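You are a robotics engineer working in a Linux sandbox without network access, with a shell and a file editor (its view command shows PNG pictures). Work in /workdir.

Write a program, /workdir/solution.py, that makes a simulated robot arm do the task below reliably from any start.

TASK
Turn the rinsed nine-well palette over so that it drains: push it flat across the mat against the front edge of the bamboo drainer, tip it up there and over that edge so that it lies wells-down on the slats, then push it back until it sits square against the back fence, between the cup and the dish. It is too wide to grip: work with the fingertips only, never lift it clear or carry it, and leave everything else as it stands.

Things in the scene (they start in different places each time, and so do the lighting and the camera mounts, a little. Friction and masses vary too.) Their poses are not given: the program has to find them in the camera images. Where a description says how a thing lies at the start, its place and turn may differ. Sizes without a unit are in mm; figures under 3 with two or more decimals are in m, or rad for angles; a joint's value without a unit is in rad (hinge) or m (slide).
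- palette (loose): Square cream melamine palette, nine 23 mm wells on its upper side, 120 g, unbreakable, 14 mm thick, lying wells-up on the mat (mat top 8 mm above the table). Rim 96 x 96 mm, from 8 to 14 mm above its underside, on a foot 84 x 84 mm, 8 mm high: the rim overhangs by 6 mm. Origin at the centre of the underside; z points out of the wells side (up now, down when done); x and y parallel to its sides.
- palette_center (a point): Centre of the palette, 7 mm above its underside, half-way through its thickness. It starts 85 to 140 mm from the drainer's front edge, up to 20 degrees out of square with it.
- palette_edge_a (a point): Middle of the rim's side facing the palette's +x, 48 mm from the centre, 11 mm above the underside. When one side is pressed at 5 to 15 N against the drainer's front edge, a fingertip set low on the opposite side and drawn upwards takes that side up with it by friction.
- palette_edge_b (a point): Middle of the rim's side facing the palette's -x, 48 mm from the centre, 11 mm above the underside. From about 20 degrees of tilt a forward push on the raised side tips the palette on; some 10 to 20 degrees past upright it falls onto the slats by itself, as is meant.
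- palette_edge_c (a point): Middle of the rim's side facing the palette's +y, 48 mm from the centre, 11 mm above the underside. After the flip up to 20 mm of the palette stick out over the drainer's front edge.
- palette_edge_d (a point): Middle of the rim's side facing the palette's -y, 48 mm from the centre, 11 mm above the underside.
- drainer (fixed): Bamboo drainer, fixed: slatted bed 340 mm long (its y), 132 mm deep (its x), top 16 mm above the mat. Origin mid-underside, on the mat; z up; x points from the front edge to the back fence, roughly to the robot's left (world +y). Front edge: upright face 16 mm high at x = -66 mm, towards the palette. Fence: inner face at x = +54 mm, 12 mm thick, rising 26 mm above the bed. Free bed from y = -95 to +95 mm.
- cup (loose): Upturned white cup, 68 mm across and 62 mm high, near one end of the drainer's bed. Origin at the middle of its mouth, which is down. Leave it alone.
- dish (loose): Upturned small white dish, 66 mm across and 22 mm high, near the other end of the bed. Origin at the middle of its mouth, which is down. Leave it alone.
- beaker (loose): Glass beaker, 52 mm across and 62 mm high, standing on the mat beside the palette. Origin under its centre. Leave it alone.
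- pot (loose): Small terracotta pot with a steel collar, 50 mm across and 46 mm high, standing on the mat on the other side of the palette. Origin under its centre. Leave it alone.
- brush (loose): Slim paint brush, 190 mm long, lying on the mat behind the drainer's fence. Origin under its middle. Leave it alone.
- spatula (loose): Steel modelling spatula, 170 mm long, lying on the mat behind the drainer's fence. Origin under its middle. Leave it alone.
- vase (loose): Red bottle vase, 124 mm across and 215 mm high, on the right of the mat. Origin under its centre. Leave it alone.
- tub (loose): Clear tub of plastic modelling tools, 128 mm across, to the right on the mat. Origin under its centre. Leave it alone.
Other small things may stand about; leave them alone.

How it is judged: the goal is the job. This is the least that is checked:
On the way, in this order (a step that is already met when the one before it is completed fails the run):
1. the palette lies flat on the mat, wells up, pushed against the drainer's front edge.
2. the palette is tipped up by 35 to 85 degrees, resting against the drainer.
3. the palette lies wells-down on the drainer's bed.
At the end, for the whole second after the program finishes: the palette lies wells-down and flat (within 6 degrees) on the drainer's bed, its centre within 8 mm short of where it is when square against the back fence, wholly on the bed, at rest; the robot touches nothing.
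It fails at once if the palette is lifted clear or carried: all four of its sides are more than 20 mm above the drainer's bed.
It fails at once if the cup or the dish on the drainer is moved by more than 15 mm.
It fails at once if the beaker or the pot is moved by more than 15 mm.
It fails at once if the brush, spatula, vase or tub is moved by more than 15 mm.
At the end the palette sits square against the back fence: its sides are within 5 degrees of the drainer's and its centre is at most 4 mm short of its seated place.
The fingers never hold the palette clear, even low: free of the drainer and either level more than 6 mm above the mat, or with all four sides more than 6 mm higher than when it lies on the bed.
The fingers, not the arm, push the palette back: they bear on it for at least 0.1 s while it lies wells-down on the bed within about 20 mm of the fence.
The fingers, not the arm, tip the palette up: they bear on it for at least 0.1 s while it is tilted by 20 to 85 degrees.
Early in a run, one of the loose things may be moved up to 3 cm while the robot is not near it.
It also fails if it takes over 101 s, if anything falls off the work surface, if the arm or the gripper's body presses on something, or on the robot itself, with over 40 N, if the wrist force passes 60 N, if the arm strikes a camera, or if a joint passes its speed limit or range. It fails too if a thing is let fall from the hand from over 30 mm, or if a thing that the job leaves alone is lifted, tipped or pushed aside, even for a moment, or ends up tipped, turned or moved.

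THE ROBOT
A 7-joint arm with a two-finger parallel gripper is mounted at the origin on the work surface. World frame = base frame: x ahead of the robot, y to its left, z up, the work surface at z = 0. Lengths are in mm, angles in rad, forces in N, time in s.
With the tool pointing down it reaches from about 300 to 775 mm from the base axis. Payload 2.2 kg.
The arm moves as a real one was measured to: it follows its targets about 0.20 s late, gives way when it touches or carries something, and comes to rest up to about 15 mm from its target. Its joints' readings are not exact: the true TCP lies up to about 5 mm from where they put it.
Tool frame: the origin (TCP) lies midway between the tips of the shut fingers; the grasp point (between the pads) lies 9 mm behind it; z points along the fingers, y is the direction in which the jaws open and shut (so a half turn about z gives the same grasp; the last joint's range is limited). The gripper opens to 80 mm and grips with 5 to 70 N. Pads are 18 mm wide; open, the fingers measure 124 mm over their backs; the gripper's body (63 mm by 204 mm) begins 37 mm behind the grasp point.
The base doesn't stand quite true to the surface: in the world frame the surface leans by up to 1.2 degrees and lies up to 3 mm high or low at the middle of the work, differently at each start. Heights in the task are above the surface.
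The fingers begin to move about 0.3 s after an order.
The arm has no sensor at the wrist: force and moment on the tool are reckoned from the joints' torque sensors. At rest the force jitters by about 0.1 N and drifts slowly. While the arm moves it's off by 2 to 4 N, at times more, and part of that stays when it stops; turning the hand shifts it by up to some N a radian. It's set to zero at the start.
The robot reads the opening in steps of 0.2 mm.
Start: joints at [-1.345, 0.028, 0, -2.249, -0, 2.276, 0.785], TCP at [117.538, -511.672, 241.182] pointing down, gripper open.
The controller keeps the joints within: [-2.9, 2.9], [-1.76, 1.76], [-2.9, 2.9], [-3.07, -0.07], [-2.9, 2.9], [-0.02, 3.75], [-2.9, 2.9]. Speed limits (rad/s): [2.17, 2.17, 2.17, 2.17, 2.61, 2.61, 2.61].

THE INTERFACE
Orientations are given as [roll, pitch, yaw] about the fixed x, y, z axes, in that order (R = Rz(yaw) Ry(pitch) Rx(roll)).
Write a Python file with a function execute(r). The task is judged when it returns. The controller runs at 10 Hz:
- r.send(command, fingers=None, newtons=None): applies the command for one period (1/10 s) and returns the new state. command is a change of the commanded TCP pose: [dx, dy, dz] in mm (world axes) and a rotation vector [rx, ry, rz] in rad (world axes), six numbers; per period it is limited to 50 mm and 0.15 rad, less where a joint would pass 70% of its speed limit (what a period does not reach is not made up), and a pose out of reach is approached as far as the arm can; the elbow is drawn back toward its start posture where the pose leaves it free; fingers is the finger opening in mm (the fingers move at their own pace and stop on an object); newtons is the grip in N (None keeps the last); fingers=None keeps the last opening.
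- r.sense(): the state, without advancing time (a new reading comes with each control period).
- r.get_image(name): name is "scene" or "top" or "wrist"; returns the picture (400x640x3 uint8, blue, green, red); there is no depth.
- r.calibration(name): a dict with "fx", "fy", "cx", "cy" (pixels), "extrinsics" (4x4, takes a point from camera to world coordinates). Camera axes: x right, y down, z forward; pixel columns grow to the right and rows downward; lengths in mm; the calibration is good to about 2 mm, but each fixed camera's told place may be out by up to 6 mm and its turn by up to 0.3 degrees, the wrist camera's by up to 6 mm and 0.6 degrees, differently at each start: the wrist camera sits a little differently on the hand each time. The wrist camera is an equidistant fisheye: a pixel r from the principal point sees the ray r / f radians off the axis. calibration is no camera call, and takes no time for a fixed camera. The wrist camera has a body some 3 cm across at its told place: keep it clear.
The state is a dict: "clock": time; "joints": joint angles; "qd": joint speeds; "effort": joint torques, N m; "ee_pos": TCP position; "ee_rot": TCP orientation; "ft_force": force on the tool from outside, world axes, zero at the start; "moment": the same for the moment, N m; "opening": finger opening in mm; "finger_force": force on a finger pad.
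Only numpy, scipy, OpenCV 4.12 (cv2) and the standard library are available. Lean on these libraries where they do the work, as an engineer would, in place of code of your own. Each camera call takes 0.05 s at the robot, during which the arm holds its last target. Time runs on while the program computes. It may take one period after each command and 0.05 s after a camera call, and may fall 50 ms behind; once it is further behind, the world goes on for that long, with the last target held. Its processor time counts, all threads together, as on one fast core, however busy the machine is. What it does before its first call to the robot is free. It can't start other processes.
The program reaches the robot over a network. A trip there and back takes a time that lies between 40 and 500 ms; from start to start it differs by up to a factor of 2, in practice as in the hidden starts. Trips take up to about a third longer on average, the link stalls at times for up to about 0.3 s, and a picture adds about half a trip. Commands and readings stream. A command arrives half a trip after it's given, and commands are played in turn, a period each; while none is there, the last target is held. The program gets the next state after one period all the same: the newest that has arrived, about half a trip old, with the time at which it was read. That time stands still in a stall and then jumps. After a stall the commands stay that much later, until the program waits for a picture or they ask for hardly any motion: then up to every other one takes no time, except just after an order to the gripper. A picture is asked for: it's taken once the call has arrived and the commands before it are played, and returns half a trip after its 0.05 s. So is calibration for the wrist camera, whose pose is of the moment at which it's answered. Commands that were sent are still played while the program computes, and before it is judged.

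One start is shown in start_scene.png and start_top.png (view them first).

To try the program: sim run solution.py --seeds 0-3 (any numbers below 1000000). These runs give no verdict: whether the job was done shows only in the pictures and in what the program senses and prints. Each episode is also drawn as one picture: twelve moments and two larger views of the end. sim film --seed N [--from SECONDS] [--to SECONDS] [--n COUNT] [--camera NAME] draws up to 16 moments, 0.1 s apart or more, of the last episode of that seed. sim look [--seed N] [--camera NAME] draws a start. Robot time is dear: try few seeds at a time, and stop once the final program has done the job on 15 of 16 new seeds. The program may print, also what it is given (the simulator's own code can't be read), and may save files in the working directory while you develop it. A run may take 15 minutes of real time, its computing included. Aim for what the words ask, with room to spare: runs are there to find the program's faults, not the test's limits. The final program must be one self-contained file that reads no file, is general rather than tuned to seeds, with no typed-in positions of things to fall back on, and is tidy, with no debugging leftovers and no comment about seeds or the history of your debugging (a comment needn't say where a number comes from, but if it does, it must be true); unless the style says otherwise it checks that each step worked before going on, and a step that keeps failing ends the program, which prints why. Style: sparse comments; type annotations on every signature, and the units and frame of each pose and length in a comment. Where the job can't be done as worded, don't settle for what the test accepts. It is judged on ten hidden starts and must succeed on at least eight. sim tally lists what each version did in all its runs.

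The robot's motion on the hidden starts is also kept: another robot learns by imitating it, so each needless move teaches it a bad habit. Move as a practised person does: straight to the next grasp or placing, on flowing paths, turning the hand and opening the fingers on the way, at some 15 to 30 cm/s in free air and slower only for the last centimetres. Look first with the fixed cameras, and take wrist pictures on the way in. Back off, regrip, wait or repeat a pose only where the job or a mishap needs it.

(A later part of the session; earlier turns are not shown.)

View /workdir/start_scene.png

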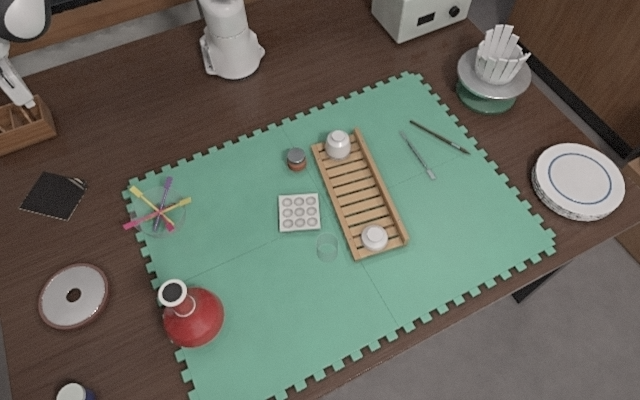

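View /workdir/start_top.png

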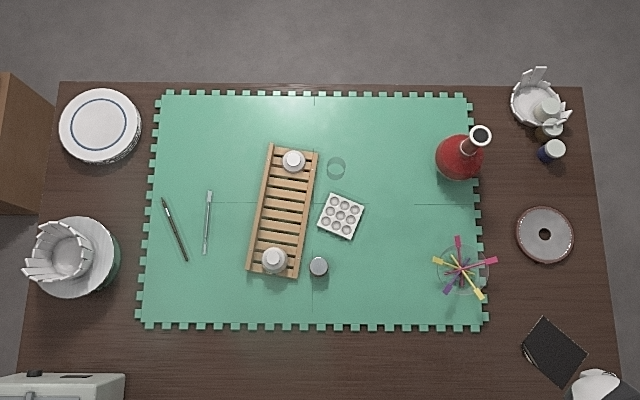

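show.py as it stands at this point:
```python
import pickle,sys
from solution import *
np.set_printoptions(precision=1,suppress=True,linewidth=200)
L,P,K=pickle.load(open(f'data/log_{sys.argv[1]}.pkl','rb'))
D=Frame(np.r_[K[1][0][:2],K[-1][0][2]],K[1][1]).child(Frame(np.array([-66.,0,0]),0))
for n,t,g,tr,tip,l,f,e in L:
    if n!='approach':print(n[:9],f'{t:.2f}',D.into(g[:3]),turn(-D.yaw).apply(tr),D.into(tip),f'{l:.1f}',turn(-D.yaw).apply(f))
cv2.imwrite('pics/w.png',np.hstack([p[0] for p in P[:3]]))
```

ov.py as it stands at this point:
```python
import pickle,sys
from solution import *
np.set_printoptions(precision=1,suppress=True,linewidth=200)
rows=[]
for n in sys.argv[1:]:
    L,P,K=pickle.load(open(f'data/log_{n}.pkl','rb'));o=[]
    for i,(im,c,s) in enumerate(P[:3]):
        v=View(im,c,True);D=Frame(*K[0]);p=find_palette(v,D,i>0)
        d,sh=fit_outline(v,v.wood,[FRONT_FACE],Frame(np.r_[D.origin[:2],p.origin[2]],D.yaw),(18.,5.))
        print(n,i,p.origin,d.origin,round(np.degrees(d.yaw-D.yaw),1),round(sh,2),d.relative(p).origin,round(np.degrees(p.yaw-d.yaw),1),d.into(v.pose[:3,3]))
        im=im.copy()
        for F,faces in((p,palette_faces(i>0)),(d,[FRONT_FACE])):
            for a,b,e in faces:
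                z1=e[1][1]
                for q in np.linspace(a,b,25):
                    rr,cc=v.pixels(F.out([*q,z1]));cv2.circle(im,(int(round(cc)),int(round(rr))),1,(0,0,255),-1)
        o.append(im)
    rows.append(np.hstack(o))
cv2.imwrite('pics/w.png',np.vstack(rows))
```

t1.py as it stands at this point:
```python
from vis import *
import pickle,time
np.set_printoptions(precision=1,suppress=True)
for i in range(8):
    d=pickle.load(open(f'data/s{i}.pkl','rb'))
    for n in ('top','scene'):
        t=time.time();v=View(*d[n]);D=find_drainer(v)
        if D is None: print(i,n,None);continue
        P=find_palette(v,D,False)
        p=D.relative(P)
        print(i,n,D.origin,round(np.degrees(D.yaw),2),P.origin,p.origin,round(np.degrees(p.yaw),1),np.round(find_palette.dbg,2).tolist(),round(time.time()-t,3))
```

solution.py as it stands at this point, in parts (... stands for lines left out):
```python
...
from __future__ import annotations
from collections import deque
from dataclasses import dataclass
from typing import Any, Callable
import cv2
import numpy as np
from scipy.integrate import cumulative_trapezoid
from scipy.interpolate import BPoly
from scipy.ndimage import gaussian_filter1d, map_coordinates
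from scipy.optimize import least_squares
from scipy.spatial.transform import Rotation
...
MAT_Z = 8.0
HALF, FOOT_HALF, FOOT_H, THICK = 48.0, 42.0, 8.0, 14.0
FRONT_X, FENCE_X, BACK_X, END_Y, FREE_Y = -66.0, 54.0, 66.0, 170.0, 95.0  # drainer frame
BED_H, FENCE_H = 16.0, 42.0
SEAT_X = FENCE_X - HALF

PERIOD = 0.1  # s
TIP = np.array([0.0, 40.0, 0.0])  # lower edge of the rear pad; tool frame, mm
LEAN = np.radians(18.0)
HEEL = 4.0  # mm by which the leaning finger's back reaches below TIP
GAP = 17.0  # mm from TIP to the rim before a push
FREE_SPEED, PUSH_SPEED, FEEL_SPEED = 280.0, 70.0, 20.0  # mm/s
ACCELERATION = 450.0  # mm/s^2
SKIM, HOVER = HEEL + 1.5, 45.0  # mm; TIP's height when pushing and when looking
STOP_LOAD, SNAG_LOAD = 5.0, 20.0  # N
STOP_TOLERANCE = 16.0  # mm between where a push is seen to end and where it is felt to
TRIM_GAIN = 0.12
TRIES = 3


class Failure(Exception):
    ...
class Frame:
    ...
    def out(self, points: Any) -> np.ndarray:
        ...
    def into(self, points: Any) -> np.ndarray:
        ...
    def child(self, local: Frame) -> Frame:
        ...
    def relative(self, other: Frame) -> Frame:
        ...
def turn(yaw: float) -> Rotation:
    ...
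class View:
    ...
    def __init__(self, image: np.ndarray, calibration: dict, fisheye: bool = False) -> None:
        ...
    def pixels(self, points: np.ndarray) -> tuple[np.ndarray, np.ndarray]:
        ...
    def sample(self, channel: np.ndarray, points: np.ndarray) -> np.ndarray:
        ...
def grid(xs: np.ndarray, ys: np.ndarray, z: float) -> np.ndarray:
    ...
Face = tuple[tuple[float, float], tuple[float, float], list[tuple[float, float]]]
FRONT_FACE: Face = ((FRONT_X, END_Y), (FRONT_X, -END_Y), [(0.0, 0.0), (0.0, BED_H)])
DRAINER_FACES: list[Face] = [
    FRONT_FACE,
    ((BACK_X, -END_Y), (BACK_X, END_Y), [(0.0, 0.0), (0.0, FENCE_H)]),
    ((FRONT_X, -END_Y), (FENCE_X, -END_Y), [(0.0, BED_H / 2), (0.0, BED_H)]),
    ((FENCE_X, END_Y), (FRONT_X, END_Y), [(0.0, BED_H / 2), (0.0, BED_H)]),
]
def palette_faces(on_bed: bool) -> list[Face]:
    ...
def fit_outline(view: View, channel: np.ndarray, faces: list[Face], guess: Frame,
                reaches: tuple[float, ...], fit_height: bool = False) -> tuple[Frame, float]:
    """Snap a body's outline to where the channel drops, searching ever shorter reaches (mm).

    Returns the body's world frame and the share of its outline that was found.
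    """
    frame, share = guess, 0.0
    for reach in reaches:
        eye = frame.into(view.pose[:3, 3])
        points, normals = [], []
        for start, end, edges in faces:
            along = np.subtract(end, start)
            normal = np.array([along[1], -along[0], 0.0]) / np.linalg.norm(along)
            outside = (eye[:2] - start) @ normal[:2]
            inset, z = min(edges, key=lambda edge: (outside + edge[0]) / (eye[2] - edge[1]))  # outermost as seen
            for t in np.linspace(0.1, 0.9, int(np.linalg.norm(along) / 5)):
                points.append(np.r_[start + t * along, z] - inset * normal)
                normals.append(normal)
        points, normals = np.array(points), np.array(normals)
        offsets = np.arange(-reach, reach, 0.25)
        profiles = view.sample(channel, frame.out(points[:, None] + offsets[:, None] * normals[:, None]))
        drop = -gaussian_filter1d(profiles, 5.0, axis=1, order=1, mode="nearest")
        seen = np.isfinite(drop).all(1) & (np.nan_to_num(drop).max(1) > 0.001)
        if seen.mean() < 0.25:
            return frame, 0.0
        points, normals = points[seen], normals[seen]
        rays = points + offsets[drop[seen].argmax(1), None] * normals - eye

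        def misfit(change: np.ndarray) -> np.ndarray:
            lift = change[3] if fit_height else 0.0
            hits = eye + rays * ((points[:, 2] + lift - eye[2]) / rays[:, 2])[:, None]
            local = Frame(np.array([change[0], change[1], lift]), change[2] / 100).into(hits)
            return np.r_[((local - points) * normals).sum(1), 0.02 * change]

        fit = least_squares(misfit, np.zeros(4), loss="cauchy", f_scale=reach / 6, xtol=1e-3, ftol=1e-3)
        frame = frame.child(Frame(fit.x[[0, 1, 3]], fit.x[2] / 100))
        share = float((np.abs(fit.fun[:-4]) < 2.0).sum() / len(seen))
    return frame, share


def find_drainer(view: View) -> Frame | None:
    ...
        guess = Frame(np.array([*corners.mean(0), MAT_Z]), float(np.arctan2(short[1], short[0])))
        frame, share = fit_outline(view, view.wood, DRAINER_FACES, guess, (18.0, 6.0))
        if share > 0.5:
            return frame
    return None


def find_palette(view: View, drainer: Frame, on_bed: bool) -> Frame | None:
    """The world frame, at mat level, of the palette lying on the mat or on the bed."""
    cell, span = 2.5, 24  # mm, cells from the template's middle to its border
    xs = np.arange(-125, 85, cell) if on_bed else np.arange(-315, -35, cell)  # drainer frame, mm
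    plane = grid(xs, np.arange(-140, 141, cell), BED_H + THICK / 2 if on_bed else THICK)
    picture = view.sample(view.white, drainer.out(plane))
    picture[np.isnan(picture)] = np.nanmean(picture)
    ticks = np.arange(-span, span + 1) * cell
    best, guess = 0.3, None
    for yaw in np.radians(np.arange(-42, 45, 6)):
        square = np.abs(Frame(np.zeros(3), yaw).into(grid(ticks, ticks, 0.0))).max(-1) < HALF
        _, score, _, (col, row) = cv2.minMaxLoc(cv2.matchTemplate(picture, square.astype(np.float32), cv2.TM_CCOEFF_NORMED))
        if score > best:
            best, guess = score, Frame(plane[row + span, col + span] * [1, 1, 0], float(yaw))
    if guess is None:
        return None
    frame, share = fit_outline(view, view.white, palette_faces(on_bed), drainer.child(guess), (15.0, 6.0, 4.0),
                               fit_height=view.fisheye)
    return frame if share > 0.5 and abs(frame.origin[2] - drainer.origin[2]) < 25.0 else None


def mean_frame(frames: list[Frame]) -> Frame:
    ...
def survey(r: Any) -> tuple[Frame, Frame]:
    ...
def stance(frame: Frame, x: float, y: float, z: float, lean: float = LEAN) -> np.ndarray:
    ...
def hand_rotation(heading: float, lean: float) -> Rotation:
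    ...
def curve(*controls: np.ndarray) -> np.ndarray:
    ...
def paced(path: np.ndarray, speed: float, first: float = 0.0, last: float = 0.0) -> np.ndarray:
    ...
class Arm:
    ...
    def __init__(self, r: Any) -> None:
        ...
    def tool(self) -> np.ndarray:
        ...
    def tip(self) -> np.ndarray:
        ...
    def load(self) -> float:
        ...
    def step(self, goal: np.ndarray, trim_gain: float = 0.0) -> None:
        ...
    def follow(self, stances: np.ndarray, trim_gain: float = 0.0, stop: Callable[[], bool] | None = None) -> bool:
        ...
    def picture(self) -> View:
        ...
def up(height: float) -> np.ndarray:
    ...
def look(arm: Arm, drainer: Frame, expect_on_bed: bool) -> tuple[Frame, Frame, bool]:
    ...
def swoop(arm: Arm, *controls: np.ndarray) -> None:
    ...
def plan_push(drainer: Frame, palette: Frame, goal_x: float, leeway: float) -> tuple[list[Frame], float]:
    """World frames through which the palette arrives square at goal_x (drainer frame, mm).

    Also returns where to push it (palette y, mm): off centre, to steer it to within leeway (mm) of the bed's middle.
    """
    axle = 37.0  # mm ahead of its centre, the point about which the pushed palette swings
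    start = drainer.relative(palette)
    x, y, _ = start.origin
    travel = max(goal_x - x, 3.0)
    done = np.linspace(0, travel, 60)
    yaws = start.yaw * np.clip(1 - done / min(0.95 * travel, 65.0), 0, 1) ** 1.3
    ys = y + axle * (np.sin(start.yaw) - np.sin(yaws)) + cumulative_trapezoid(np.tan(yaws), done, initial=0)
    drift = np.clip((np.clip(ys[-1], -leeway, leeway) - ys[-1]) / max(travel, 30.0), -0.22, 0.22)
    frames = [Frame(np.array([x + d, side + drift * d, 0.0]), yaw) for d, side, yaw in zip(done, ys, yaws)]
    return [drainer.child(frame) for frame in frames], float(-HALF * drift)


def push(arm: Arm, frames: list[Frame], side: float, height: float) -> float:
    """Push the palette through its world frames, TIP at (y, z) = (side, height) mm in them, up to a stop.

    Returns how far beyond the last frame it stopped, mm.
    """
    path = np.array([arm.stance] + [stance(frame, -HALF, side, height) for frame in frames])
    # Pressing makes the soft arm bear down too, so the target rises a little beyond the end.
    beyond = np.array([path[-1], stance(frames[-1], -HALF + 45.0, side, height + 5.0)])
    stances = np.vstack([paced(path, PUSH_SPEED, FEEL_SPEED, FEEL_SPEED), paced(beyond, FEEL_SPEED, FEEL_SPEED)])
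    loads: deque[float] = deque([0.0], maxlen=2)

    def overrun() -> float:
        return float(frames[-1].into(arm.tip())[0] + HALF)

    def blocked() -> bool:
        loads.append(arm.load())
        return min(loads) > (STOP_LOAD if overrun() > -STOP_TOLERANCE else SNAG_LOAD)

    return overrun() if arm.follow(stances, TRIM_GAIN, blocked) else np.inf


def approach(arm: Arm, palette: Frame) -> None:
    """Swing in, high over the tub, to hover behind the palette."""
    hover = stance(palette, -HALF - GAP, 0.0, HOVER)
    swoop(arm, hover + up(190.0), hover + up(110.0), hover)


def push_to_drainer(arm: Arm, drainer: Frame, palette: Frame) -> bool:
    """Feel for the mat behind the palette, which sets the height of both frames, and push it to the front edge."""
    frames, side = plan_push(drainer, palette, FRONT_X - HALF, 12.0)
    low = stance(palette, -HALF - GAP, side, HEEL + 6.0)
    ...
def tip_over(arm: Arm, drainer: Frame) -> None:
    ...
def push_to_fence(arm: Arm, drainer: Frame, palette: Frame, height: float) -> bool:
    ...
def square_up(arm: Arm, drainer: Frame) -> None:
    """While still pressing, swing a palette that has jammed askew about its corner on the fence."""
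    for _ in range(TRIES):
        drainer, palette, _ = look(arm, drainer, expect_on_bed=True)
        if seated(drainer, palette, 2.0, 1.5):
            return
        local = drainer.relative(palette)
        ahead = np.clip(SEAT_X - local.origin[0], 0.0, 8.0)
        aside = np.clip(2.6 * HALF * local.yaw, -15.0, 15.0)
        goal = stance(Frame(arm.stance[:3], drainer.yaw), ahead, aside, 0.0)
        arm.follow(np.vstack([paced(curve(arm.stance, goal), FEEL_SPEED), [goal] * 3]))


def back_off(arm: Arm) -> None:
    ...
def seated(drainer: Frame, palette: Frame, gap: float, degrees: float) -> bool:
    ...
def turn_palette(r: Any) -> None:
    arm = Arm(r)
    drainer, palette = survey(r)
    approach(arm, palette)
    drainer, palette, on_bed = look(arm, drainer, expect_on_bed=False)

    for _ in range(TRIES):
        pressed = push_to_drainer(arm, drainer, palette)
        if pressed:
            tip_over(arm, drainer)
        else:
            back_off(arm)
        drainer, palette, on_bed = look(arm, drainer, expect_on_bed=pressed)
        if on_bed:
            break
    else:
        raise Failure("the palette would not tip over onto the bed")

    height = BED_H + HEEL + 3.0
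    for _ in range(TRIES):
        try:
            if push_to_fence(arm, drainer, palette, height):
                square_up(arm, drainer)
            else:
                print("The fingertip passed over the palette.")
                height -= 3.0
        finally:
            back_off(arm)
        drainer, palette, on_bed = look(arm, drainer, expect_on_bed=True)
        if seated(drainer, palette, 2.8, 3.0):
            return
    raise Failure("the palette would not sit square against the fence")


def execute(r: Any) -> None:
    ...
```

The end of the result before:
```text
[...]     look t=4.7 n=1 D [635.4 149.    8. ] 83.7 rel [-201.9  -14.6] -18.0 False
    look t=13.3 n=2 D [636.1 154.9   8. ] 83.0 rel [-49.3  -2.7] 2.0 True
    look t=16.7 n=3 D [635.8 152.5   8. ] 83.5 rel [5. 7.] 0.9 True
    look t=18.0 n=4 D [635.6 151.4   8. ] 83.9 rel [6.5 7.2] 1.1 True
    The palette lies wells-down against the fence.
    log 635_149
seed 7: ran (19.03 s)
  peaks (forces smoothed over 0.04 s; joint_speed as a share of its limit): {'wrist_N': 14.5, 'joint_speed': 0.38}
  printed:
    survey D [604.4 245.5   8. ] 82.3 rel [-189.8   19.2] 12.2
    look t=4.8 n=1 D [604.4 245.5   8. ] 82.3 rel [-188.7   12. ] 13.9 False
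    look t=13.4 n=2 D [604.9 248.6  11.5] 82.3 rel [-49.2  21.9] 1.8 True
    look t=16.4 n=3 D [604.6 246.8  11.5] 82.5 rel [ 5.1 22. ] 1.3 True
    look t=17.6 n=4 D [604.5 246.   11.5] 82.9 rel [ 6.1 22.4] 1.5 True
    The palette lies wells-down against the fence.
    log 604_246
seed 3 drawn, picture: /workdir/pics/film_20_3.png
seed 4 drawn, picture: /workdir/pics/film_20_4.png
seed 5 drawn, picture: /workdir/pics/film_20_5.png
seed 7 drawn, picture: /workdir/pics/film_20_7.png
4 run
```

```bash
cd /workdir; python3 show.py 524_184 | sed -n 55,150p; python3 show.py 635_149 | tail -48|head -38;python3 ov.py 624_147 524_184 635_149 604_246
```

View /workdir/pics/w.png

```text
push 6.46 [-106.7  -27.6    5.5] [ 1.3 -5.1 -0.9] [-133.6  -25.5    7.8] 0.9 [-1.  -2.5 -0.1]
push 6.56 [-100.   -27.6    5.5] [ 1.3 -4.8 -1.2] [-127.3  -27.1    7.5] 0.9 [-0.9 -2.3  0.9]
push 6.67 [-96.  -26.8   5.5] [ 1.4 -4.6 -1.5] [-120.1  -28.3    7. ] 0.9 [-1.6 -3.9 -0. ]
push 6.77 [-94.  -26.8   5.7] [ 1.4 -4.3 -1.6] [-113.2  -28.9    6.6] 0.9 [-1.  -4.4  0. ]
push 6.86 [-92.  -26.8   5.9] [ 1.4 -4.1 -1.8] [-107.1  -29.1    6.2] 0.9 [-0.9 -3.8 -0.3]
push 6.96 [-90.1 -26.8   6.2] [ 1.4 -3.9 -1.9] [-101.7  -28.7    5.7] 0.9 [-1.7 -4.1  0. ]
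push 7.07 [-88.1 -26.8   6.4] [ 1.4 -3.7 -1.9] [-98.2 -28.2   5.3] 0.9 [-1.4 -3.4  0.2]
push 7.17 [-86.1 -26.8   6.6] [ 1.4 -3.6 -1.9] [-96.5 -28.    5.3] 0.9 [-1.3 -4.  -0. ]
push 7.27 [-84.1 -26.8   6.8] [ 1.4 -3.5 -1.8] [-95.2 -27.9   5.3] 0.9 [-1.1 -4.3  0. ]
push 7.37 [-82.2 -26.8   7. ] [ 1.4 -3.4 -1.8] [-93.6 -27.7   5.3] 0.8 [-0.2 -4.8 -0.3]
push 7.47 [-80.2 -26.8   7.3] [ 1.4 -3.3 -1.7] [-92.7 -27.5   5.3] 3.7 [-3.8 -3.6 -0.5]
push 7.56 [-78.2 -26.8   7.5] [ 1.4 -3.3 -1.7] [-92.7 -27.5   5.3] 4.2 [-4.  -3.  -0.5]
push 7.67 [-76.2 -26.8   7.7] [ 1.4 -3.3 -1.7] [-92.6 -27.4   5.3] 4.4 [-4.5 -2.9 -1. ]
push 7.77 [-74.3 -26.8   7.9] [ 1.4 -3.3 -1.7] [-92.5 -27.3   5.3] 5.6 [-5.4 -2.8 -0.8]
push 7.86 [-72.3 -26.8   8.1] [ 1.4 -3.3 -1.7] [-92.4 -27.3   5.4] 6.4 [-6.2 -2.8 -0.9]
tip_over 7.95 [-72.3 -26.8   7.1] [ 1.4 -3.3 -1.7] [-92.3 -27.2   5.4] 7.3 [-6.7 -2.5 -0.8]
tip_over 8.06 [-73.2 -26.8  11.8] [ 1.4 -3.3 -1.7] [-92.2 -27.1   5.4] 8.4 [-7.9 -2.3 -0.9]
tip_over 8.17 [-74.1 -26.8  17.2] [ 1.4 -3.3 -1.7] [-92.2 -27.    5.4] 8.6 [-8.3 -2.4 -0.8]
tip_over 8.27 [-74.6 -26.8  22.7] [ 1.4 -3.3 -1.7] [-92.1 -27.    5.4] 8.6 [-7.8 -2.2 -0.8]
tip_over 8.35 [-74.6 -26.8  28.3] [ 1.4 -3.3 -1.7] [-92.1 -27.    5.4] 8.7 [-8.1 -2.  -1. ]
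tip_over 8.46 [-73.7 -26.8  33.8] [ 1.4 -3.3 -1.7] [-92.1 -26.8   5.5] 9.2 [-8.2 -0.9 -2.5]
tip_over 8.56 [-71.9 -26.8  39.1] [ 1.4 -3.3 -1.7] [-91.9 -26.4   6.5] 9.5 [-8.7 -1.  -3. ]
tip_over 8.67 [-69.4 -26.8  44.2] [ 1.4 -3.3 -1.7] [-92.  -26.8   9.8] 10.2 [-10.5  -0.8  -2.5]
tip_over 8.76 [-66.5 -26.8  49.1] [ 1.4 -3.3 -1.7] [-92.1 -27.9  14.5] 10.6 [-11.7   0.4  -2.2]
tip_over 8.87 [-63.1 -26.8  53.8] [ 1.4 -3.3 -1.7] [-91.9 -29.4  21.2] 11.1 [-12.7   0.8  -0.1]
tip_over 8.97 [-59.3 -26.8  58.2] [ 1.4 -3.3 -1.7] [-91.2 -30.9  27.9] 10.9 [-13.1   0.5   0.7]
tip_over 9.06 [-55.  -26.8  62.2] [ 1.4 -3.3 -1.7] [-89.9 -32.   34. ] 11.0 [-13.    0.9   1.7]
tip_over 9.17 [-50.3 -26.8  66.1] [ 1.4 -3.3 -1.7] [-84.7 -32.5  40.9] 3.8 [-5.  -1.5  1.7]
tip_over 9.24 [-45.4 -26.8  69.8] [ 1.4 -3.3 -1.7] [-80.1 -32.2  45.6] 12.9 [-11.4   0.4   4.3]
tip_over 9.37 [-40.5 -26.8  73.7] [ 1.4 -3.3 -1.7] [-74.  -32.4  53.3] 8.5 [-6.8 -1.3  4.3]
tip_over 9.47 [-35.  -26.8  76.7] [ 1.4 -3.3 -1.7] [-68.3 -32.9  59.8] 9.5 [-8.8 -1.6  5.8]
tip_over 9.57 [-29.3 -26.8  79.4] [ 1.4 -3.3 -1.7] [-61.9 -32.6  65.6] 9.4 [-8.4 -1.9  6.3]
tip_over 9.66 [-23.4 -26.8  81.7] [ 1.4 -3.3 -1.7] [-55.5 -32.7  70.8] 10.1 [-6.3 -2.9  7.6]
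tip_over 9.77 [-17.3 -26.8  83.5] [ 1.4 -3.3 -1.7] [-47.4 -32.6  76.5] 9.8 [-5.9 -1.7  7. ]
tip_over 9.87 [-11.1 -26.8  84.8] [ 1.4 -3.3 -1.7] [-39.1 -32.5  80.9] 9.2 [-4.9 -1.9  8. ]
tip_over 9.97 [ -4.7 -26.8  85.6] [ 1.4 -3.3 -1.7] [-30.4 -32.3  84.5] 8.5 [-3.4 -3.4  7.5]
tip_over 10.06 [  1.7 -26.8  86.3] [ 1.4 -3.3 -1.7] [-22.4 -31.8  87.1] 3.5 [-0.2 -3.6  2. ]
tip_over 10.16 [  8.2 -26.8  86.8] [ 1.4 -3.3 -1.7] [-14.  -30.7  88.8] 3.4 [-0.8 -3.7  3.3]
tip_over 10.26 [ 14.8 -26.8  87. ] [ 1.4 -3.3 -1.7] [ -6.5 -30.1  89.6] 3.1 [-1.  -3.8  3. ]
tip_over 10.36 [ 21.6 -26.8  86.5] [ 1.4 -3.3 -1.7] [ -0.4 -29.7  90.2] 2.3 [-0.9 -4.1  2. ]
tip_over 10.47 [ 27.5 -26.8  85.6] [ 1.4 -3.3 -1.7] [  6.2 -29.1  90.3] 1.7 [-0.6 -4.1  3.4]
tip_over 10.57 [ 29.6 -26.8  85.1] [ 1.4 -3.3 -1.7] [ 12.8 -28.   89.6] 1.0 [ 1.1 -4.1  1.2]
swoop 10.67 [ 29.9 -26.8  87. ] [ 1.4 -3.3 -1.7] [ 20.  -26.1  87.8] 0.0 [ 0.2 -3.3 -0.3]
swoop 10.77 [ 29.4 -26.8  92.7] [ 1.4 -3.3 -1.7] [ 26.9 -24.3  85.3] 0.0 [ 0.4 -1.6 -0.9]
swoop 10.87 [ 24.1 -26.8 100.5] [ 1.4 -3.3 -1.7] [ 30.8 -23.8  83.3] 0.0 [ 0.9 -2.   0. ]
swoop 10.97 [ 12.2 -26.8 106.3] [ 1.4 -3.3 -1.7] [ 31.5 -24.5  83.2] 0.0 [ 1.4 -2.3 -0.1]
swoop 11.07 [ -4.9 -26.8 107.1] [ 1.4 -3.3 -1.7] [ 31.  -26.8  84.8] 0.0 [ 1.1 -2.8 -0.3]
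swoop 11.16 [-21.3 -26.8 100.3] [ 1.4 -3.3 -1.7] [ 28.6 -29.6  87.6] 0.0 [ 2.3 -2.  -0.4]
swoop 11.25 [-30.1 -26.8  89.4] [ 1.4 -3.3 -1.7] [ 23.5 -33.6  91.6] 0.0 [ 3.2 -1.9 -0.4]
swoop 11.37 [-33.  -26.8  79.5] [ 1.4 -3.3 -1.7] [  8.5 -37.3  95. ] 0.0 [ 2.8 -2.2  1.6]
swoop 11.46 [-33.4 -26.8  73. ] [ 1.4 -3.3 -1.7] [ -8.9 -38.5  93.7] 0.0 [ 0.1 -3.7  1.1]
swoop 11.57 [-33.4 -26.8  68.1] [ 1.4 -3.3 -1.7] [-27.8 -38.6  87.2] 0.0 [-0.3 -3.4 -0.9]
swoop 11.67 [-33.4 -26.8  63.2] [ 1.4 -3.3 -1.7] [-37.7 -36.   80.1] 0.0 [ 0.2 -4.  -1.4]
swoop 11.77 [-33.4 -26.8  61. ] [ 1.4 -3.3 -1.7] [-39.1 -33.   74. ] 0.0 [ 0.2 -4.2 -0.6]
push_to_f 12.12 [-34.  -26.   59.2] [ 1.4 -3.  -1.7] [-33.7 -28.7  60.3] 0.0 [ 0.7 -4.1 -1. ]
push_to_f 12.22 [-35.8 -23.5  54.2] [ 1.4 -2.8 -1.6] [-33.9 -28.6  59.4] 0.0 [ 1.6 -3.9 -0.7]
push_to_f 12.32 [-37.6 -20.8  48.3] [ 1.4 -2.5 -1.5] [-33.8 -28.7  59.4] 0.0 [ 1.5 -3.8 -0.4]
push_to_f 12.42 [-39.3 -18.3  42.3] [ 1.5 -2.2 -1.4] [-33.9 -28.7  58.8] 0.0 [ 1.8 -3.9 -0.2]
push_to_f 12.51 [-40.6 -16.   36.2] [ 1.5 -2.  -1.2] [-34.4 -27.6  56.5] 0.0 [ 1.7 -4.7 -0.2]
push_to_f 12.61 [-41.  -14.   29.8] [ 1.5 -1.7 -1.1] [-35.5 -25.1  51.6] 0.0 [ 1.7 -3.2  0.1]
push_to_f 12.72 [-38.6 -12.8  24. ] [ 1.4 -1.4 -0.9] [-37.1 -21.7  44.9] 0.0 [ 0.4 -2.9  0.5]
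push_to_f 12.81 [-34.8 -12.6  23. ] [ 1.2 -1.2 -0.8] [-38.5 -19.   39. ] 0.0 [-0.4 -3.5  0.1]
push 12.92 [-30.7 -12.5  23. ] [ 1.1 -1.  -0.7] [-39.5 -16.3  32.2] 0.0 [-0.1 -2.2 -0. ]
push 13.00 [-23.9 -12.4  23. ] [ 0.9 -0.8 -0.6] [-39.  -14.7  27.6] 0.0 [ 0.  -3.1 -0. ]
push 13.10 [-17.  -12.2  23. ] [ 0.8 -0.7 -0.7] [-36.7 -13.1  23.8] 0.0 [ 0.4 -2.6 -0.3]
push 13.22 [-10.1 -11.9  23. ] [ 0.8 -0.7 -0.7] [-33.1 -11.6  22.2] 0.0 [ 0.9 -3.1  0.6]
push 13.32 [ -3.2 -11.7  23. ] [ 0.8 -0.8 -0.6] [-29.3 -10.7  22.3] 0.0 [ 1.2 -3.7  1.1]
push 13.42 [  3.6 -11.6  23. ] [ 0.8 -1.  -0.5] [-24.4  -9.7  22.9] 0.0 [ 0.9 -2.7 -0.2]
push 13.49 [ 10.5 -11.4  23. ] [ 0.8 -1.3 -0.5] [-19.7  -8.9  23.4] 0.8 [-0.5 -3.4 -0.7]
push 13.62 [ 17.4 -11.2  23. ] [ 0.8 -1.7 -0.5] [-11.3  -7.8  23.8] 0.6 [-0.2 -3.2 -0.5]
push 13.72 [ 24.2 -11.1  23. ] [ 0.9 -2.2 -0.6] [-4.1 -7.2 23.9] 0.6 [ 0.5 -2.8 -1.3]
push 13.82 [ 28.4 -11.   23. ] [ 0.9 -2.8 -0.7] [ 3.3 -6.8 23.9] 0.6 [-0.8 -4.2 -1.6]
push 13.92 [ 30.3 -11.   23.2] [ 0.9 -3.4 -0.9] [10.7 -6.6 24. ] 0.6 [-0.  -4.  -0.8]
push 14.01 [ 32.3 -11.   23.4] [ 0.9 -3.9 -1. ] [17.3 -6.5 24. ] 0.6 [ 0.4 -3.9  0. ]
push 14.11 [ 34.3 -11.   23.7] [ 0.9 -4.5 -1.1] [23.1 -6.7 23.9] 0.8 [-0.6 -3.2 -0.3]
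push 14.21 [ 36.3 -11.   23.9] [ 0.9 -5.  -1.2] [26.7 -7.2 23.9] 0.8 [-0.  -3.1 -0.4]
push 14.32 [ 38.2 -10.9  24.1] [ 0.9 -5.5 -1.3] [28.7 -8.  23.9] 0.9 [ 0.1 -2.8 -0.9]
push 14.41 [ 40.2 -10.9  24.3] [ 0.9 -5.9 -1.4] [29.9 -8.8 23.9] 0.8 [ 0.1 -2.8 -1. ]
push 14.52 [ 42.2 -10.9  24.5] [ 0.9 -6.1 -1.5] [31.5 -9.5 23.9] 0.9 [ 0.3 -2.7 -0.5]
push 14.61 [ 44.2 -10.9  24.8] [ 0.9 -6.3 -1.5] [31.8 -9.7 23.8] 2.6 [-1.9 -1.9  1. ]
push 14.72 [ 46.1 -10.8  25. ] [ 0.9 -6.3 -1.5] [31.9 -9.6 23.8] 3.7 [-2.8 -1.8  0.8]
push 14.81 [ 48.1 -10.8  25.2] [ 0.9 -6.3 -1.5] [32.  -9.7 23.8] 4.5 [-4.  -1.5  1.4]
push 14.92 [ 50.1 -10.8  25.4] [ 0.9 -6.3 -1.5] [32.1 -9.6 23.8] 5.4 [-4.9 -1.5  1.4]
push 15.02 [ 52.1 -10.8  25.6] [ 0.9 -6.3 -1.5] [32.2 -9.6 23.8] 6.3 [-6.3 -1.3  1.3]
square_up 15.38 [52.5 -9.5 25.6] [ 0.9 -6.3 -1.5] [32.4 -9.4 23.8] 8.3 [-8.2 -1.1  1.9]
square_up 15.47 [53.  -7.9 25.6] [ 0.9 -6.3 -1.5] [32.4 -9.4 23.8] 8.2 [-8.2 -1.   1.7]
square_up 15.58 [53.4 -6.6 25.6] [ 0.9 -6.3 -1.5] [32.5 -9.4 23.8] 8.4 [-8.5 -0.9  1.8]
square_up 15.68 [53.4 -6.6 25.6] [ 0.9 -6.3 -1.5] [32.5 -9.4 23.8] 9.1 [-9.2 -0.8  2.2]
square_up 15.76 [53.4 -6.6 25.6] [ 0.9 -6.3 -1.5] [32.5 -9.4 23.8] 9.4 [-9.3 -0.6  2.5]
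square_up 15.88 [53.4 -6.6 25.6] [ 0.9 -6.3 -1.5] [32.6 -9.4 23.8] 9.7 [-10.2  -0.2   2.8]
square_up 16.23 [53.7 -5.5 25.6] [ 0.9 -6.3 -1.5] [32.6 -9.4 23.8] 9.9 [-10.1   0.2   2.6]
square_up 16.33 [54.1 -4.  25.6] [ 0.9 -6.3 -1.5] [32.6 -9.4 23.8] 9.9 [-10.2  -0.    2.5]
square_up 16.42 [54.5 -2.9 25.6] [ 0.9 -6.3 -1.5] [32.6 -9.4 23.8] 9.9 [-10.2   0.2   2.7]
square_up 16.54 [54.5 -2.9 25.6] [ 0.9 -6.3 -1.5] [32.6 -9.4 23.8] 10.0 [-10.2   0.1   2.8]
square_up 16.64 [54.5 -2.9 25.6] [ 0.9 -6.3 -1.5] [32.6 -9.3 23.8] 10.2 [-10.4  -0.4   3. ]
square_up 16.74 [54.5 -2.9 25.6] [ 0.9 -6.3 -1.5] [32.6 -9.3 23.8] 10.2 [-10.1  -0.3   2.9]
swoop 12.14 [ 10.5 -26.2 106.3] [-1.6 -5.3 -2.9] [ 32.5 -24.   88.6] 2.9 [-1.1  0.9  2.8]
swoop 12.25 [ -6.6 -26.2 107.1] [-1.6 -5.3 -2.9] [ 31.7 -25.1  88.3] 0.0 [-2.5 -0.4 -0.3]
swoop 12.32 [-23.  -26.2 100.3] [-1.6 -5.3 -2.9] [ 28.8 -26.4  88.7] 0.0 [-3.   1.1 -0.6]
swoop 12.45 [-31.7 -26.2  89.4] [-1.6 -5.3 -2.9] [ 20.2 -30.5  91. ] 0.0 [-1.6 -0.5 -1.6]
swoop 12.55 [-34.7 -26.2  79.5] [-1.6 -5.3 -2.9] [  9.3 -35.2  93.8] 0.0 [-1.3  1.2  0.1]
swoop 12.62 [-35.1 -26.2  73. ] [-1.6 -5.3 -2.9] [ -1.5 -38.1  94.7] 0.0 [-2.3 -0.6  1.7]
swoop 12.75 [-35.1 -26.2  68.1] [-1.6 -5.3 -2.9] [-27.7 -39.9  90.4] 0.0 [-2.8  0.9  0.2]
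swoop 12.84 [-35.1 -26.2  63.2] [-1.6 -5.3 -2.9] [-41.9 -37.4  84.6] 0.0 [-4.   0.6  0.5]
swoop 12.94 [-35.1 -26.2  61. ] [-1.6 -5.3 -2.9] [-48.3 -34.2  77.9] 0.0 [-4.1 -1.   0.2]
push_to_f 13.39 [-35.5 -25.1  59.6] [-1.  -4.8 -2.6] [-40.  -29.6  58.4] 0.0 [-4.1 -0.7 -0.8]
push_to_f 13.47 [-36.5 -21.9  55.4] [-0.4 -4.4 -2.3] [-40.  -29.6  58.2] 0.0 [-3.9 -0.7 -0.5]
push_to_f 13.59 [-37.7 -18.2  50.4] [ 0.1 -3.9 -2.1] [-40.  -29.7  58.2] 0.0 [-3.7 -0.5 -0.7]
push_to_f 13.68 [-38.8 -14.6  45.3] [ 0.7 -3.4 -1.8] [-40.  -29.8  58.2] 0.0 [-4.  -0.7 -0.7]
push_to_f 13.78 [-39.7 -11.2  40.1] [ 1.3 -3.  -1.6] [-40.  -28.9  57. ] 0.0 [-3.2 -1.6 -0.5]
push_to_f 13.89 [-40.4  -8.1  34.6] [ 1.8 -2.5 -1.3] [-40.2 -26.   53.3] 0.0 [-3.2 -1.3  0.2]
push_to_f 13.99 [-40.2  -5.3  28.9] [ 2.2 -2.  -1. ] [-40.4 -22.1  48.4] 0.0 [-3.5 -0.7  2.2]
push_to_f 14.08 [-37.4  -3.7  23.8] [ 2.6 -1.5 -0.8] [-40.4 -18.3  43.4] 0.0 [-3.7 -0.6  0.3]
push_to_f 14.19 [-33.9  -3.5  23. ] [ 2.8 -1.1 -0.5] [-40.4 -13.9  37.6] 0.0 [-2.8  0.1  0.5]
push 14.28 [-29.7  -3.4  23. ] [ 2.8 -0.7 -0.3] [-40.1 -10.8  33.1] 0.0 [-2.8 -0.9 -0.2]
push 14.38 [-22.8  -3.1  23. ] [ 2.8 -0.4 -0.1] [-38.9  -7.3  27.8] 0.0 [-2.9  0.2 -0.8]
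push 14.49 [-15.9  -2.5  23. ] [ 2.7 -0.1 -0.1] [-36.1  -5.   24. ] 0.0 [-3.3  0.3 -0.5]
push 14.59 [-8.9 -1.9 23. ] [ 2.7  0.1 -0.1] [-32.8  -4.2  22.8] 0.0 [-2.7  0.7 -1. ]
push 14.68 [-2.  -1.5 23. ] [ 2.7  0.1 -0.1] [-29.   -4.   22.9] 0.0 [-3.8  0.4 -0.2]
push 14.78 [ 4.9 -1.  23. ] [ 2.7  0.2 -0.1] [-23.8  -3.7  23.3] 0.4 [-5.   0.4  0.4]
push 14.89 [11.9 -0.7 23. ] [ 2.7  0.3 -0.1] [-17.5  -3.1  23.5] 0.6 [-3.7  0.4  1.1]
push 14.97 [18.8 -0.4 23. ] [ 2.7  0.4 -0.2] [-12.   -2.3  23.6] 0.7 [-4.5  1.   1.1]
push 15.08 [25.7 -0.2 23. ] [ 2.7  0.4 -0.3] [-4.4 -1.1 23.7] 0.7 [-3.4  0.3 -0.1]
push 15.19 [29.9 -0.3 23. ] [ 2.7  0.3 -0.4] [ 3.2  0.4 23.9] 0.7 [-3.6  1.5  0.1]
push 15.26 [31.9 -0.3 23.2] [ 2.7  0.1 -0.5] [ 7.8  1.3 23.9] 0.7 [-3.1  0.8 -0. ]
push 15.39 [33.9 -0.3 23.4] [ 2.7 -0.1 -0.6] [16.6  3.3 24.1] 0.8 [-3.9 -0.3 -1.4]
push 15.48 [35.9 -0.3 23.7] [ 2.7 -0.6 -0.7] [22.   4.5 24.2] 0.8 [-3.4  0.1 -0.1]
push 15.57 [37.8 -0.4 23.9] [ 2.7 -1.2 -0.8] [25.8  5.4 24.2] 0.8 [-3.6 -0.5 -0.6]
push 15.68 [39.8 -0.4 24.1] [ 2.7 -1.9 -1. ] [27.6  5.8 24.3] 0.7 [-4.2 -0.1 -0.2]
push 15.78 [41.8 -0.4 24.3] [ 2.7 -2.6 -1.2] [28.5  5.5 24.3] 0.9 [-4.2  0.1 -0.1]
push 15.89 [43.8 -0.4 24.5] [ 2.7 -3.3 -1.3] [28.7  5.5 24.3] 2.8 [-5.7  1.4  0.3]
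push 15.96 [45.7 -0.4 24.8] [ 2.7 -3.3 -1.3] [28.7  5.4 24.3] 3.2 [-6.1  1.9  0.6]
push 16.08 [47.7 -0.5 25. ] [ 2.7 -3.3 -1.3] [28.8  5.4 24.3] 4.6 [-7.6  2.5  1.1]
push 16.16 [49.7 -0.5 25.2] [ 2.7 -3.3 -1.3] [28.9  5.4 24.3] 5.4 [-8.8  3.2  1.3]
624_147 0 [640.2 -51.    8.8] [623.7 150.1   8.8] 2.2 0.82 [-201.8    0.1    0. ] -15.3 [-283.4  -47.1  143.2]
624_147 1 [629.9 102.5   7. ] [623.8 151.9   7. ] 0.3 0.51 [-49.6  -3.7   0. ] 0.4 [-108.1  -90.1  159.5]
624_147 2 [624.4 155.3  13. ] [623.9 150.5  13. ] -0.5 0.43 [ 4.8 -0.6  0. ] 2.0 [-36.5 -80.6 115.8]
524_184 0 [503.1  14.9   8.5] [524.2 185.8   8.5] 0.6 0.75 [-171.6  -14.     0. ] -12.9 [-257.1  -58.9  142. ]
524_184 1 [525.8 138.5   5.3] [524.7 188.4   5.3] 0.7 0.5 [-48.7 -11.    0. ] 0.4 [-103.2 -104.9  168.8]
524_184 2 [536.4 189.6   9.3] [524.5 187.3   9.3] 0.9 0.41 [  4.6 -11.3   0. ] 1.9 [-36.1 -85.5 126.1]
635_149 0 [627.7 -53.3   3.3] [635.6 151.5   3.3] 0.2 0.78 [-204.4  -13.8    0. ] -18.2 [-289.   -48.5  148.4]
635_149 1 [632.8 105.6   3.7] [636.1 154.9   3.7] -0.7 0.41 [-49.3  -2.7   0. ] 1.9 [-108.4 -108.2  161.6]
635_149 2 [629.4 158.4  10. ] [635.7 152.5  10. ] -0.2 0.38 [5.1 6.9 0. ] 0.8 [-38.3 -71.4 119.3]
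604_246 0 [567.1  60.2  11.1] [604.6 247.3  11.1] 1.4 0.76 [-190.    16.7    0. ] 12.4 [-242.   -55.9  141.4]
604_246 1 [576.5 202.8  13. ] [604.9 248.6  13. ] 0.0 0.4 [-49.1  21.9   0. ] 1.9 [-105.9  -51.4  158.1]
604_246 2 [583.4 254.7  18.3] [604.6 246.8  18.3] 0.2 0.41 [ 5.1 22.1  0. ] 1.2 [-41.7 -52.5 114.1]
```

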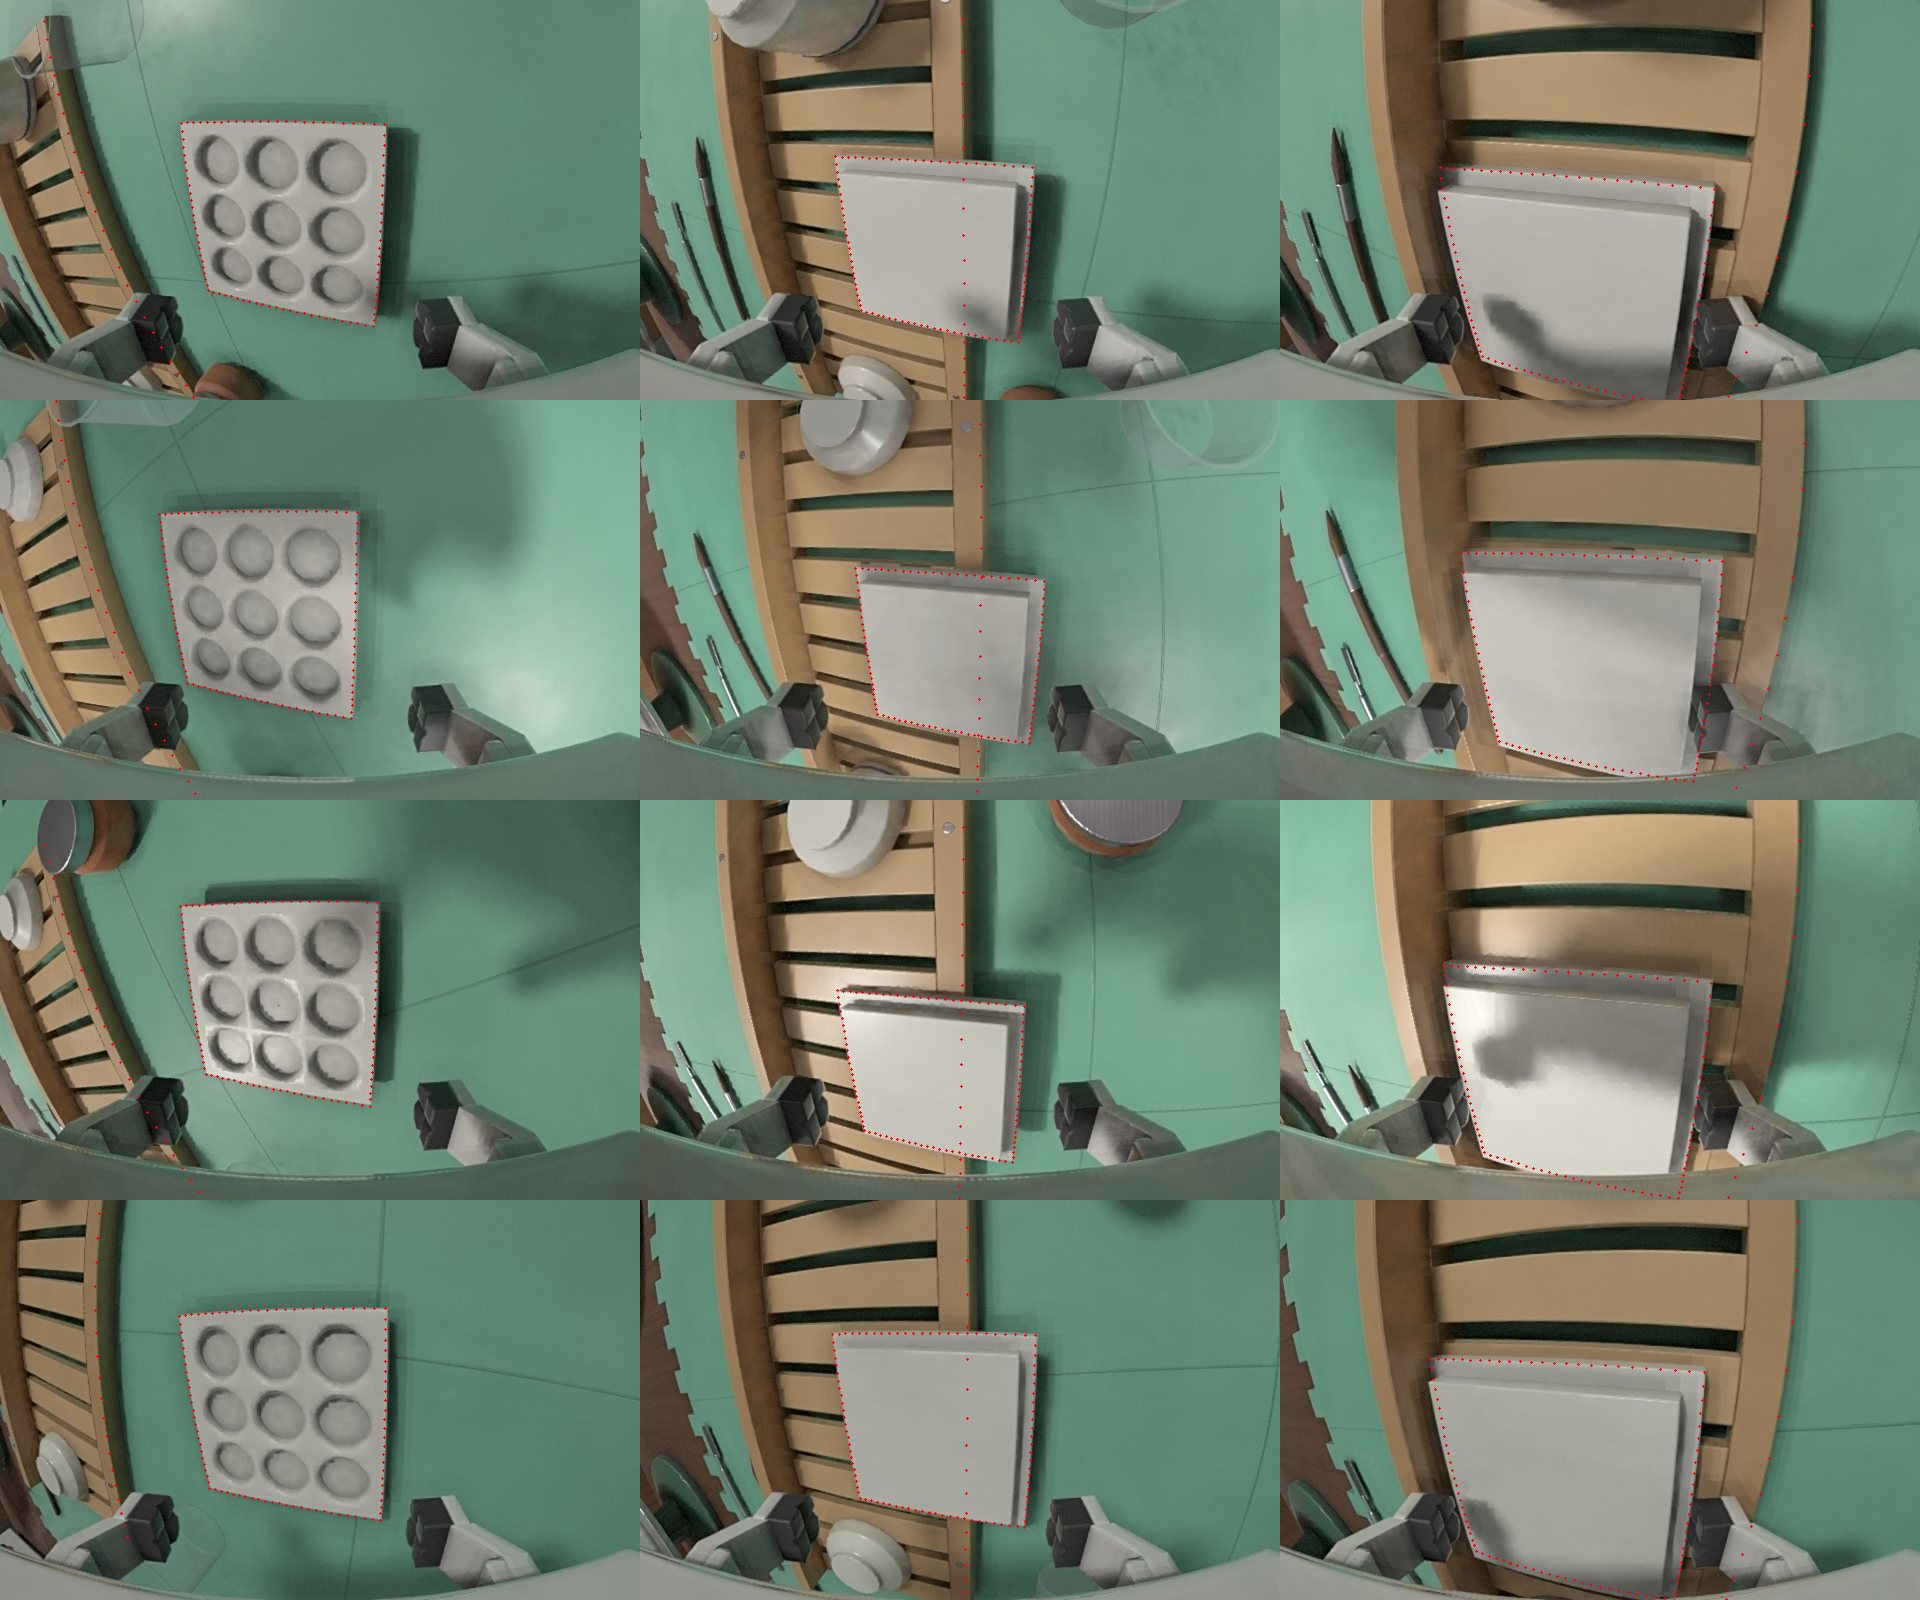

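```bash
cd /workdir; python3 - <<'E'
import pickle,glob
from solution import *
for f in glob.glob('data/log_*'):
    L,P,K=pickle.load(open(f,'rb'));o=[]
    for i,(im,c,s) in enumerate(P):
        v=View(im,c,True);p=find_palette(v,Frame(*K[0]),i>0);wrong=find_palette(v,Frame(*K[0]),i==0)
        t=np.arange(-34.,35.)
        g=np.log(v.sample(v.grey,p.out(grid(t,t,14+16*(i>0))))+10)
        o.append((round(float(np.nanmedian(np.abs(g-cv2.GaussianBlur(g,(0,0),3)))),4),wrong is not None))
    print(f,o)
E
```

```text
data/log_524_184.pkl [(0.0452, False), (0.0035, False), (0.0035, False), (0.0035, False), (0.0035, False), (0.0029, False)]
data/log_614_249.pkl [(0.0586, True), (0.002, False), (0.0022, False)]
data/log_543_134.pkl [(0.0623, False), (0.0029, False), (0.0032, False)]
data/log_604_246.pkl [(0.0427, True), (0.003, False), (0.0051, False), (0.0038, False)]
data/log_624_147.pkl [(0.0635, False), (0.003, False), (0.0068, False), (0.0071, False), (0.007, False), (0.0033, False)]
data/log_524_215.pkl [(0.0597, False), (0.0023, False), (0.0023, False)]
data/log_635_149.pkl [(0.0652, False), (0.0022, False), (0.0059, False), (0.0024, False)]
data/log_543_215.pkl [(0.0656, True), (0.0024, False), (0.0027, False)]
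```

```bash
cd /workdir; python3 - <<'E'
s=open('solution.py').read()
def rep(a,b):
    global s
    assert a in s,a
    s=s.replace(a,b)
rep("> 0.001)","> 0.004)")
rep("np.abs(fit.fun[:-4]) < 2.0","np.abs(fit.fun[:-4]) < (1.2 if view.fisheye else 2.5)")
rep("    return frame if share > 0.5 and abs(frame.origin[2] - drainer.origin[2]) < 25.0 else None",
'''    if share < 0.5 or abs(frame.origin[2] - drainer.origin[2]) > 25.0:
        return None
    if view.fisheye and shows_wells(view, frame, top) == on_bed:
        return None
    return frame''')
rep("    plane = grid(xs, np.arange(-140, 141, cell), BED_H + THICK / 2 if on_bed else THICK)","    top = THICK + (BED_H if on_bed else 0.0)\n    plane = grid(xs, np.arange(-140, 141, cell), top - THICK / 2)")
rep("def find_palette(",'''def shows_wells(view: View, palette: Frame, top: float) -> bool:
    """Whether the palette's upper side, top mm above the mat, is textured rather than plain."""
    ticks = np.arange(-34.0, 35.0)  # palette frame, mm
    shade = np.log(view.sample(view.grey, palette.out(grid(ticks, ticks, top))) + 10)
    return bool(np.nanmedian(np.abs(shade - cv2.GaussianBlur(shade, (0, 0), 3))) > 0.018)


def find_palette(''')
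rep('''    drift = np.clip((np.clip(ys[-1], -leeway, leeway) - ys[-1]) / max(travel, 30.0), -0.22, 0.22)
''','''    # Steer gently, unless the palette would end up near the cup or the dish.
    drift = max((np.clip((np.clip(ys[-1], -bound, bound) - ys[-1]) / max(travel, 30.0), -slope, slope)
                 for bound, slope in ((leeway, 0.22), (FREE_Y - HALF - 18.0, 0.5))), key=abs)
''')
rep("seated(drainer, palette, 2.0, 1.5)","seated(drainer, palette, 2.5, 2.3)")
rep("seated(drainer, palette, 2.8, 3.0)","seated(drainer, palette, 3.0, 3.0)")
rep("aside = np.clip(2.6 * HALF * local.yaw, -15.0, 15.0)","aside = np.clip(2 * HALF * local.yaw, -12.0, 12.0)\n        aside += np.clip(1.5 * aside, -6.0, 6.0)  # mm taken up by the arm's joint friction")
rep("paced(beyond, FEEL_SPEED, FEEL_SPEED)","paced(beyond, PRESS_SPEED, PRESS_SPEED)")
rep("PUSH_SPEED, FEEL_SPEED, FEEL_SPEED)","PUSH_SPEED, FEEL_SPEED, PRESS_SPEED)")
rep("FREE_SPEED, PUSH_SPEED, FEEL_SPEED = 280.0, 70.0, 20.0","FREE_SPEED, PUSH_SPEED, PRESS_SPEED, FEEL_SPEED = 280.0, 70.0, 28.0, 20.0")
rep("= 5.0, 20.0  # N","= 4.0, 20.0  # N")
rep('''    drainer, palette = survey(r)
    approach(arm, palette)
    drainer, palette, on_bed = look(arm, drainer, expect_on_bed=False)
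''','''    drainer, palette = approach(arm, *survey(r))
''')
rep('''def approach(arm: Arm, palette: Frame) -> None:
    """Swing in, high over the tub, to hover behind the palette."""''','''def approach(arm: Arm, drainer: Frame, palette: Frame) -> tuple[Frame, Frame]:
    """Swing in, high over the tub, to hover behind the palette; returns both world frames as seen from there."""''')
rep('''hover + up(110.0), hover)
''','''hover + up(110.0), hover)
    _, close, _ = look(arm, drainer, expect_on_bed=False)
    shift = drainer.into(close.origin) - drainer.into(palette.origin)
    if np.linalg.norm(shift) < 12.0:  # the cameras disagree, rather than the palette having moved
        drainer = drainer.child(Frame(shift * [0.5, 1.0, 0.0], 0.0))
    return drainer, close
''')
open('solution.py','w').write(s)
E
cat > t3.py <<'E'
import pickle,glob
import solution
from solution import *
_f=fit_outline;S=[0]
def ff(*a,**k):
    o=_f(*a,**k);S[0]=round(o[1],2);return o
solution.fit_outline=ff
def fp(*a):
    S[0]=None;p=find_palette(*a);return f"{'Y' if p else '-'}{S[0]}"
for f in glob.glob('data/log_*'):
    L,P,K=pickle.load(open(f,'rb'))
    print(f,[(fp(View(im,c,True),Frame(*K[0]),i>0),fp(View(im,c,True),Frame(*K[0]),i==0)) for i,(im,c,s) in enumerate(P)])
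for i in range(8):
    d=pickle.load(open(f'data/s{i}.pkl','rb'))
    for n in ('top','scene'):
        v=View(*d[n]);D=find_drainer(v);print(i,n,S[0],fp(v,D,False),end=' | ')
E
python3 t3.py
```

```text
data/log_524_184.pkl [('Y1.0', '-0.0'), ('Y0.95', '-0.0'), ('Y0.84', '-0.0'), ('Y0.84', '-0.0'), ('Y0.84', '-0.0'), ('Y1.0', '-0.0')]
data/log_614_249.pkl [('Y1.0', '-0.68'), ('Y1.0', '-0.0'), ('Y1.0', '-0.0')]
data/log_543_134.pkl [('Y1.0', '-None'), ('Y0.99', '-0.0'), ('Y0.92', '-0.0')]
data/log_604_246.pkl [('Y1.0', '-0.72'), ('Y1.0', '-0.0'), ('Y0.92', '-0.0'), ('Y1.0', '-0.0')]
data/log_624_147.pkl [('Y1.0', '-0.2'), ('Y1.0', '-0.18'), ('Y0.7', '-0.0'), ('Y0.7', '-0.0'), ('Y0.7', '-0.0'), ('Y0.92', '-0.29')]
data/log_524_215.pkl [('Y1.0', '-None'), ('Y0.95', '-0.3'), ('Y1.0', '-0.0')]
data/log_635_149.pkl [('Y1.0', '-0.0'), ('Y0.82', '-0.0'), ('Y0.7', '-0.0'), ('Y1.0', '-0.0')]
data/log_543_215.pkl [('Y1.0', '-0.74'), ('Y0.91', '-0.0'), ('Y1.0', '-0.0')]
0 top 0.93 Y1.0 | 
Traceback (most recent call last):
  File "/workdir/t3.py", line 16, in <module>
    v=View(*d[n]);D=find_drainer(v);print(i,n,S[0],fp(v,D,False),end=' | ')
                                                   ~~^^^^^^^^^^^
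  File "/workdir/t3.py", line 9, in fp
    S[0]=None;p=find_palette(*a);return f"{'Y' if p else '-'}{S[0]}"
                ~~~~~~~~~~~~^^^^
  File "/workdir/solution.py", line 196, in find_palette
    picture = view.sample(view.white, drainer.out(plane))
                                      ^^^^^^^^^^^
AttributeError: 'NoneType' object has no attribute 'out'
```

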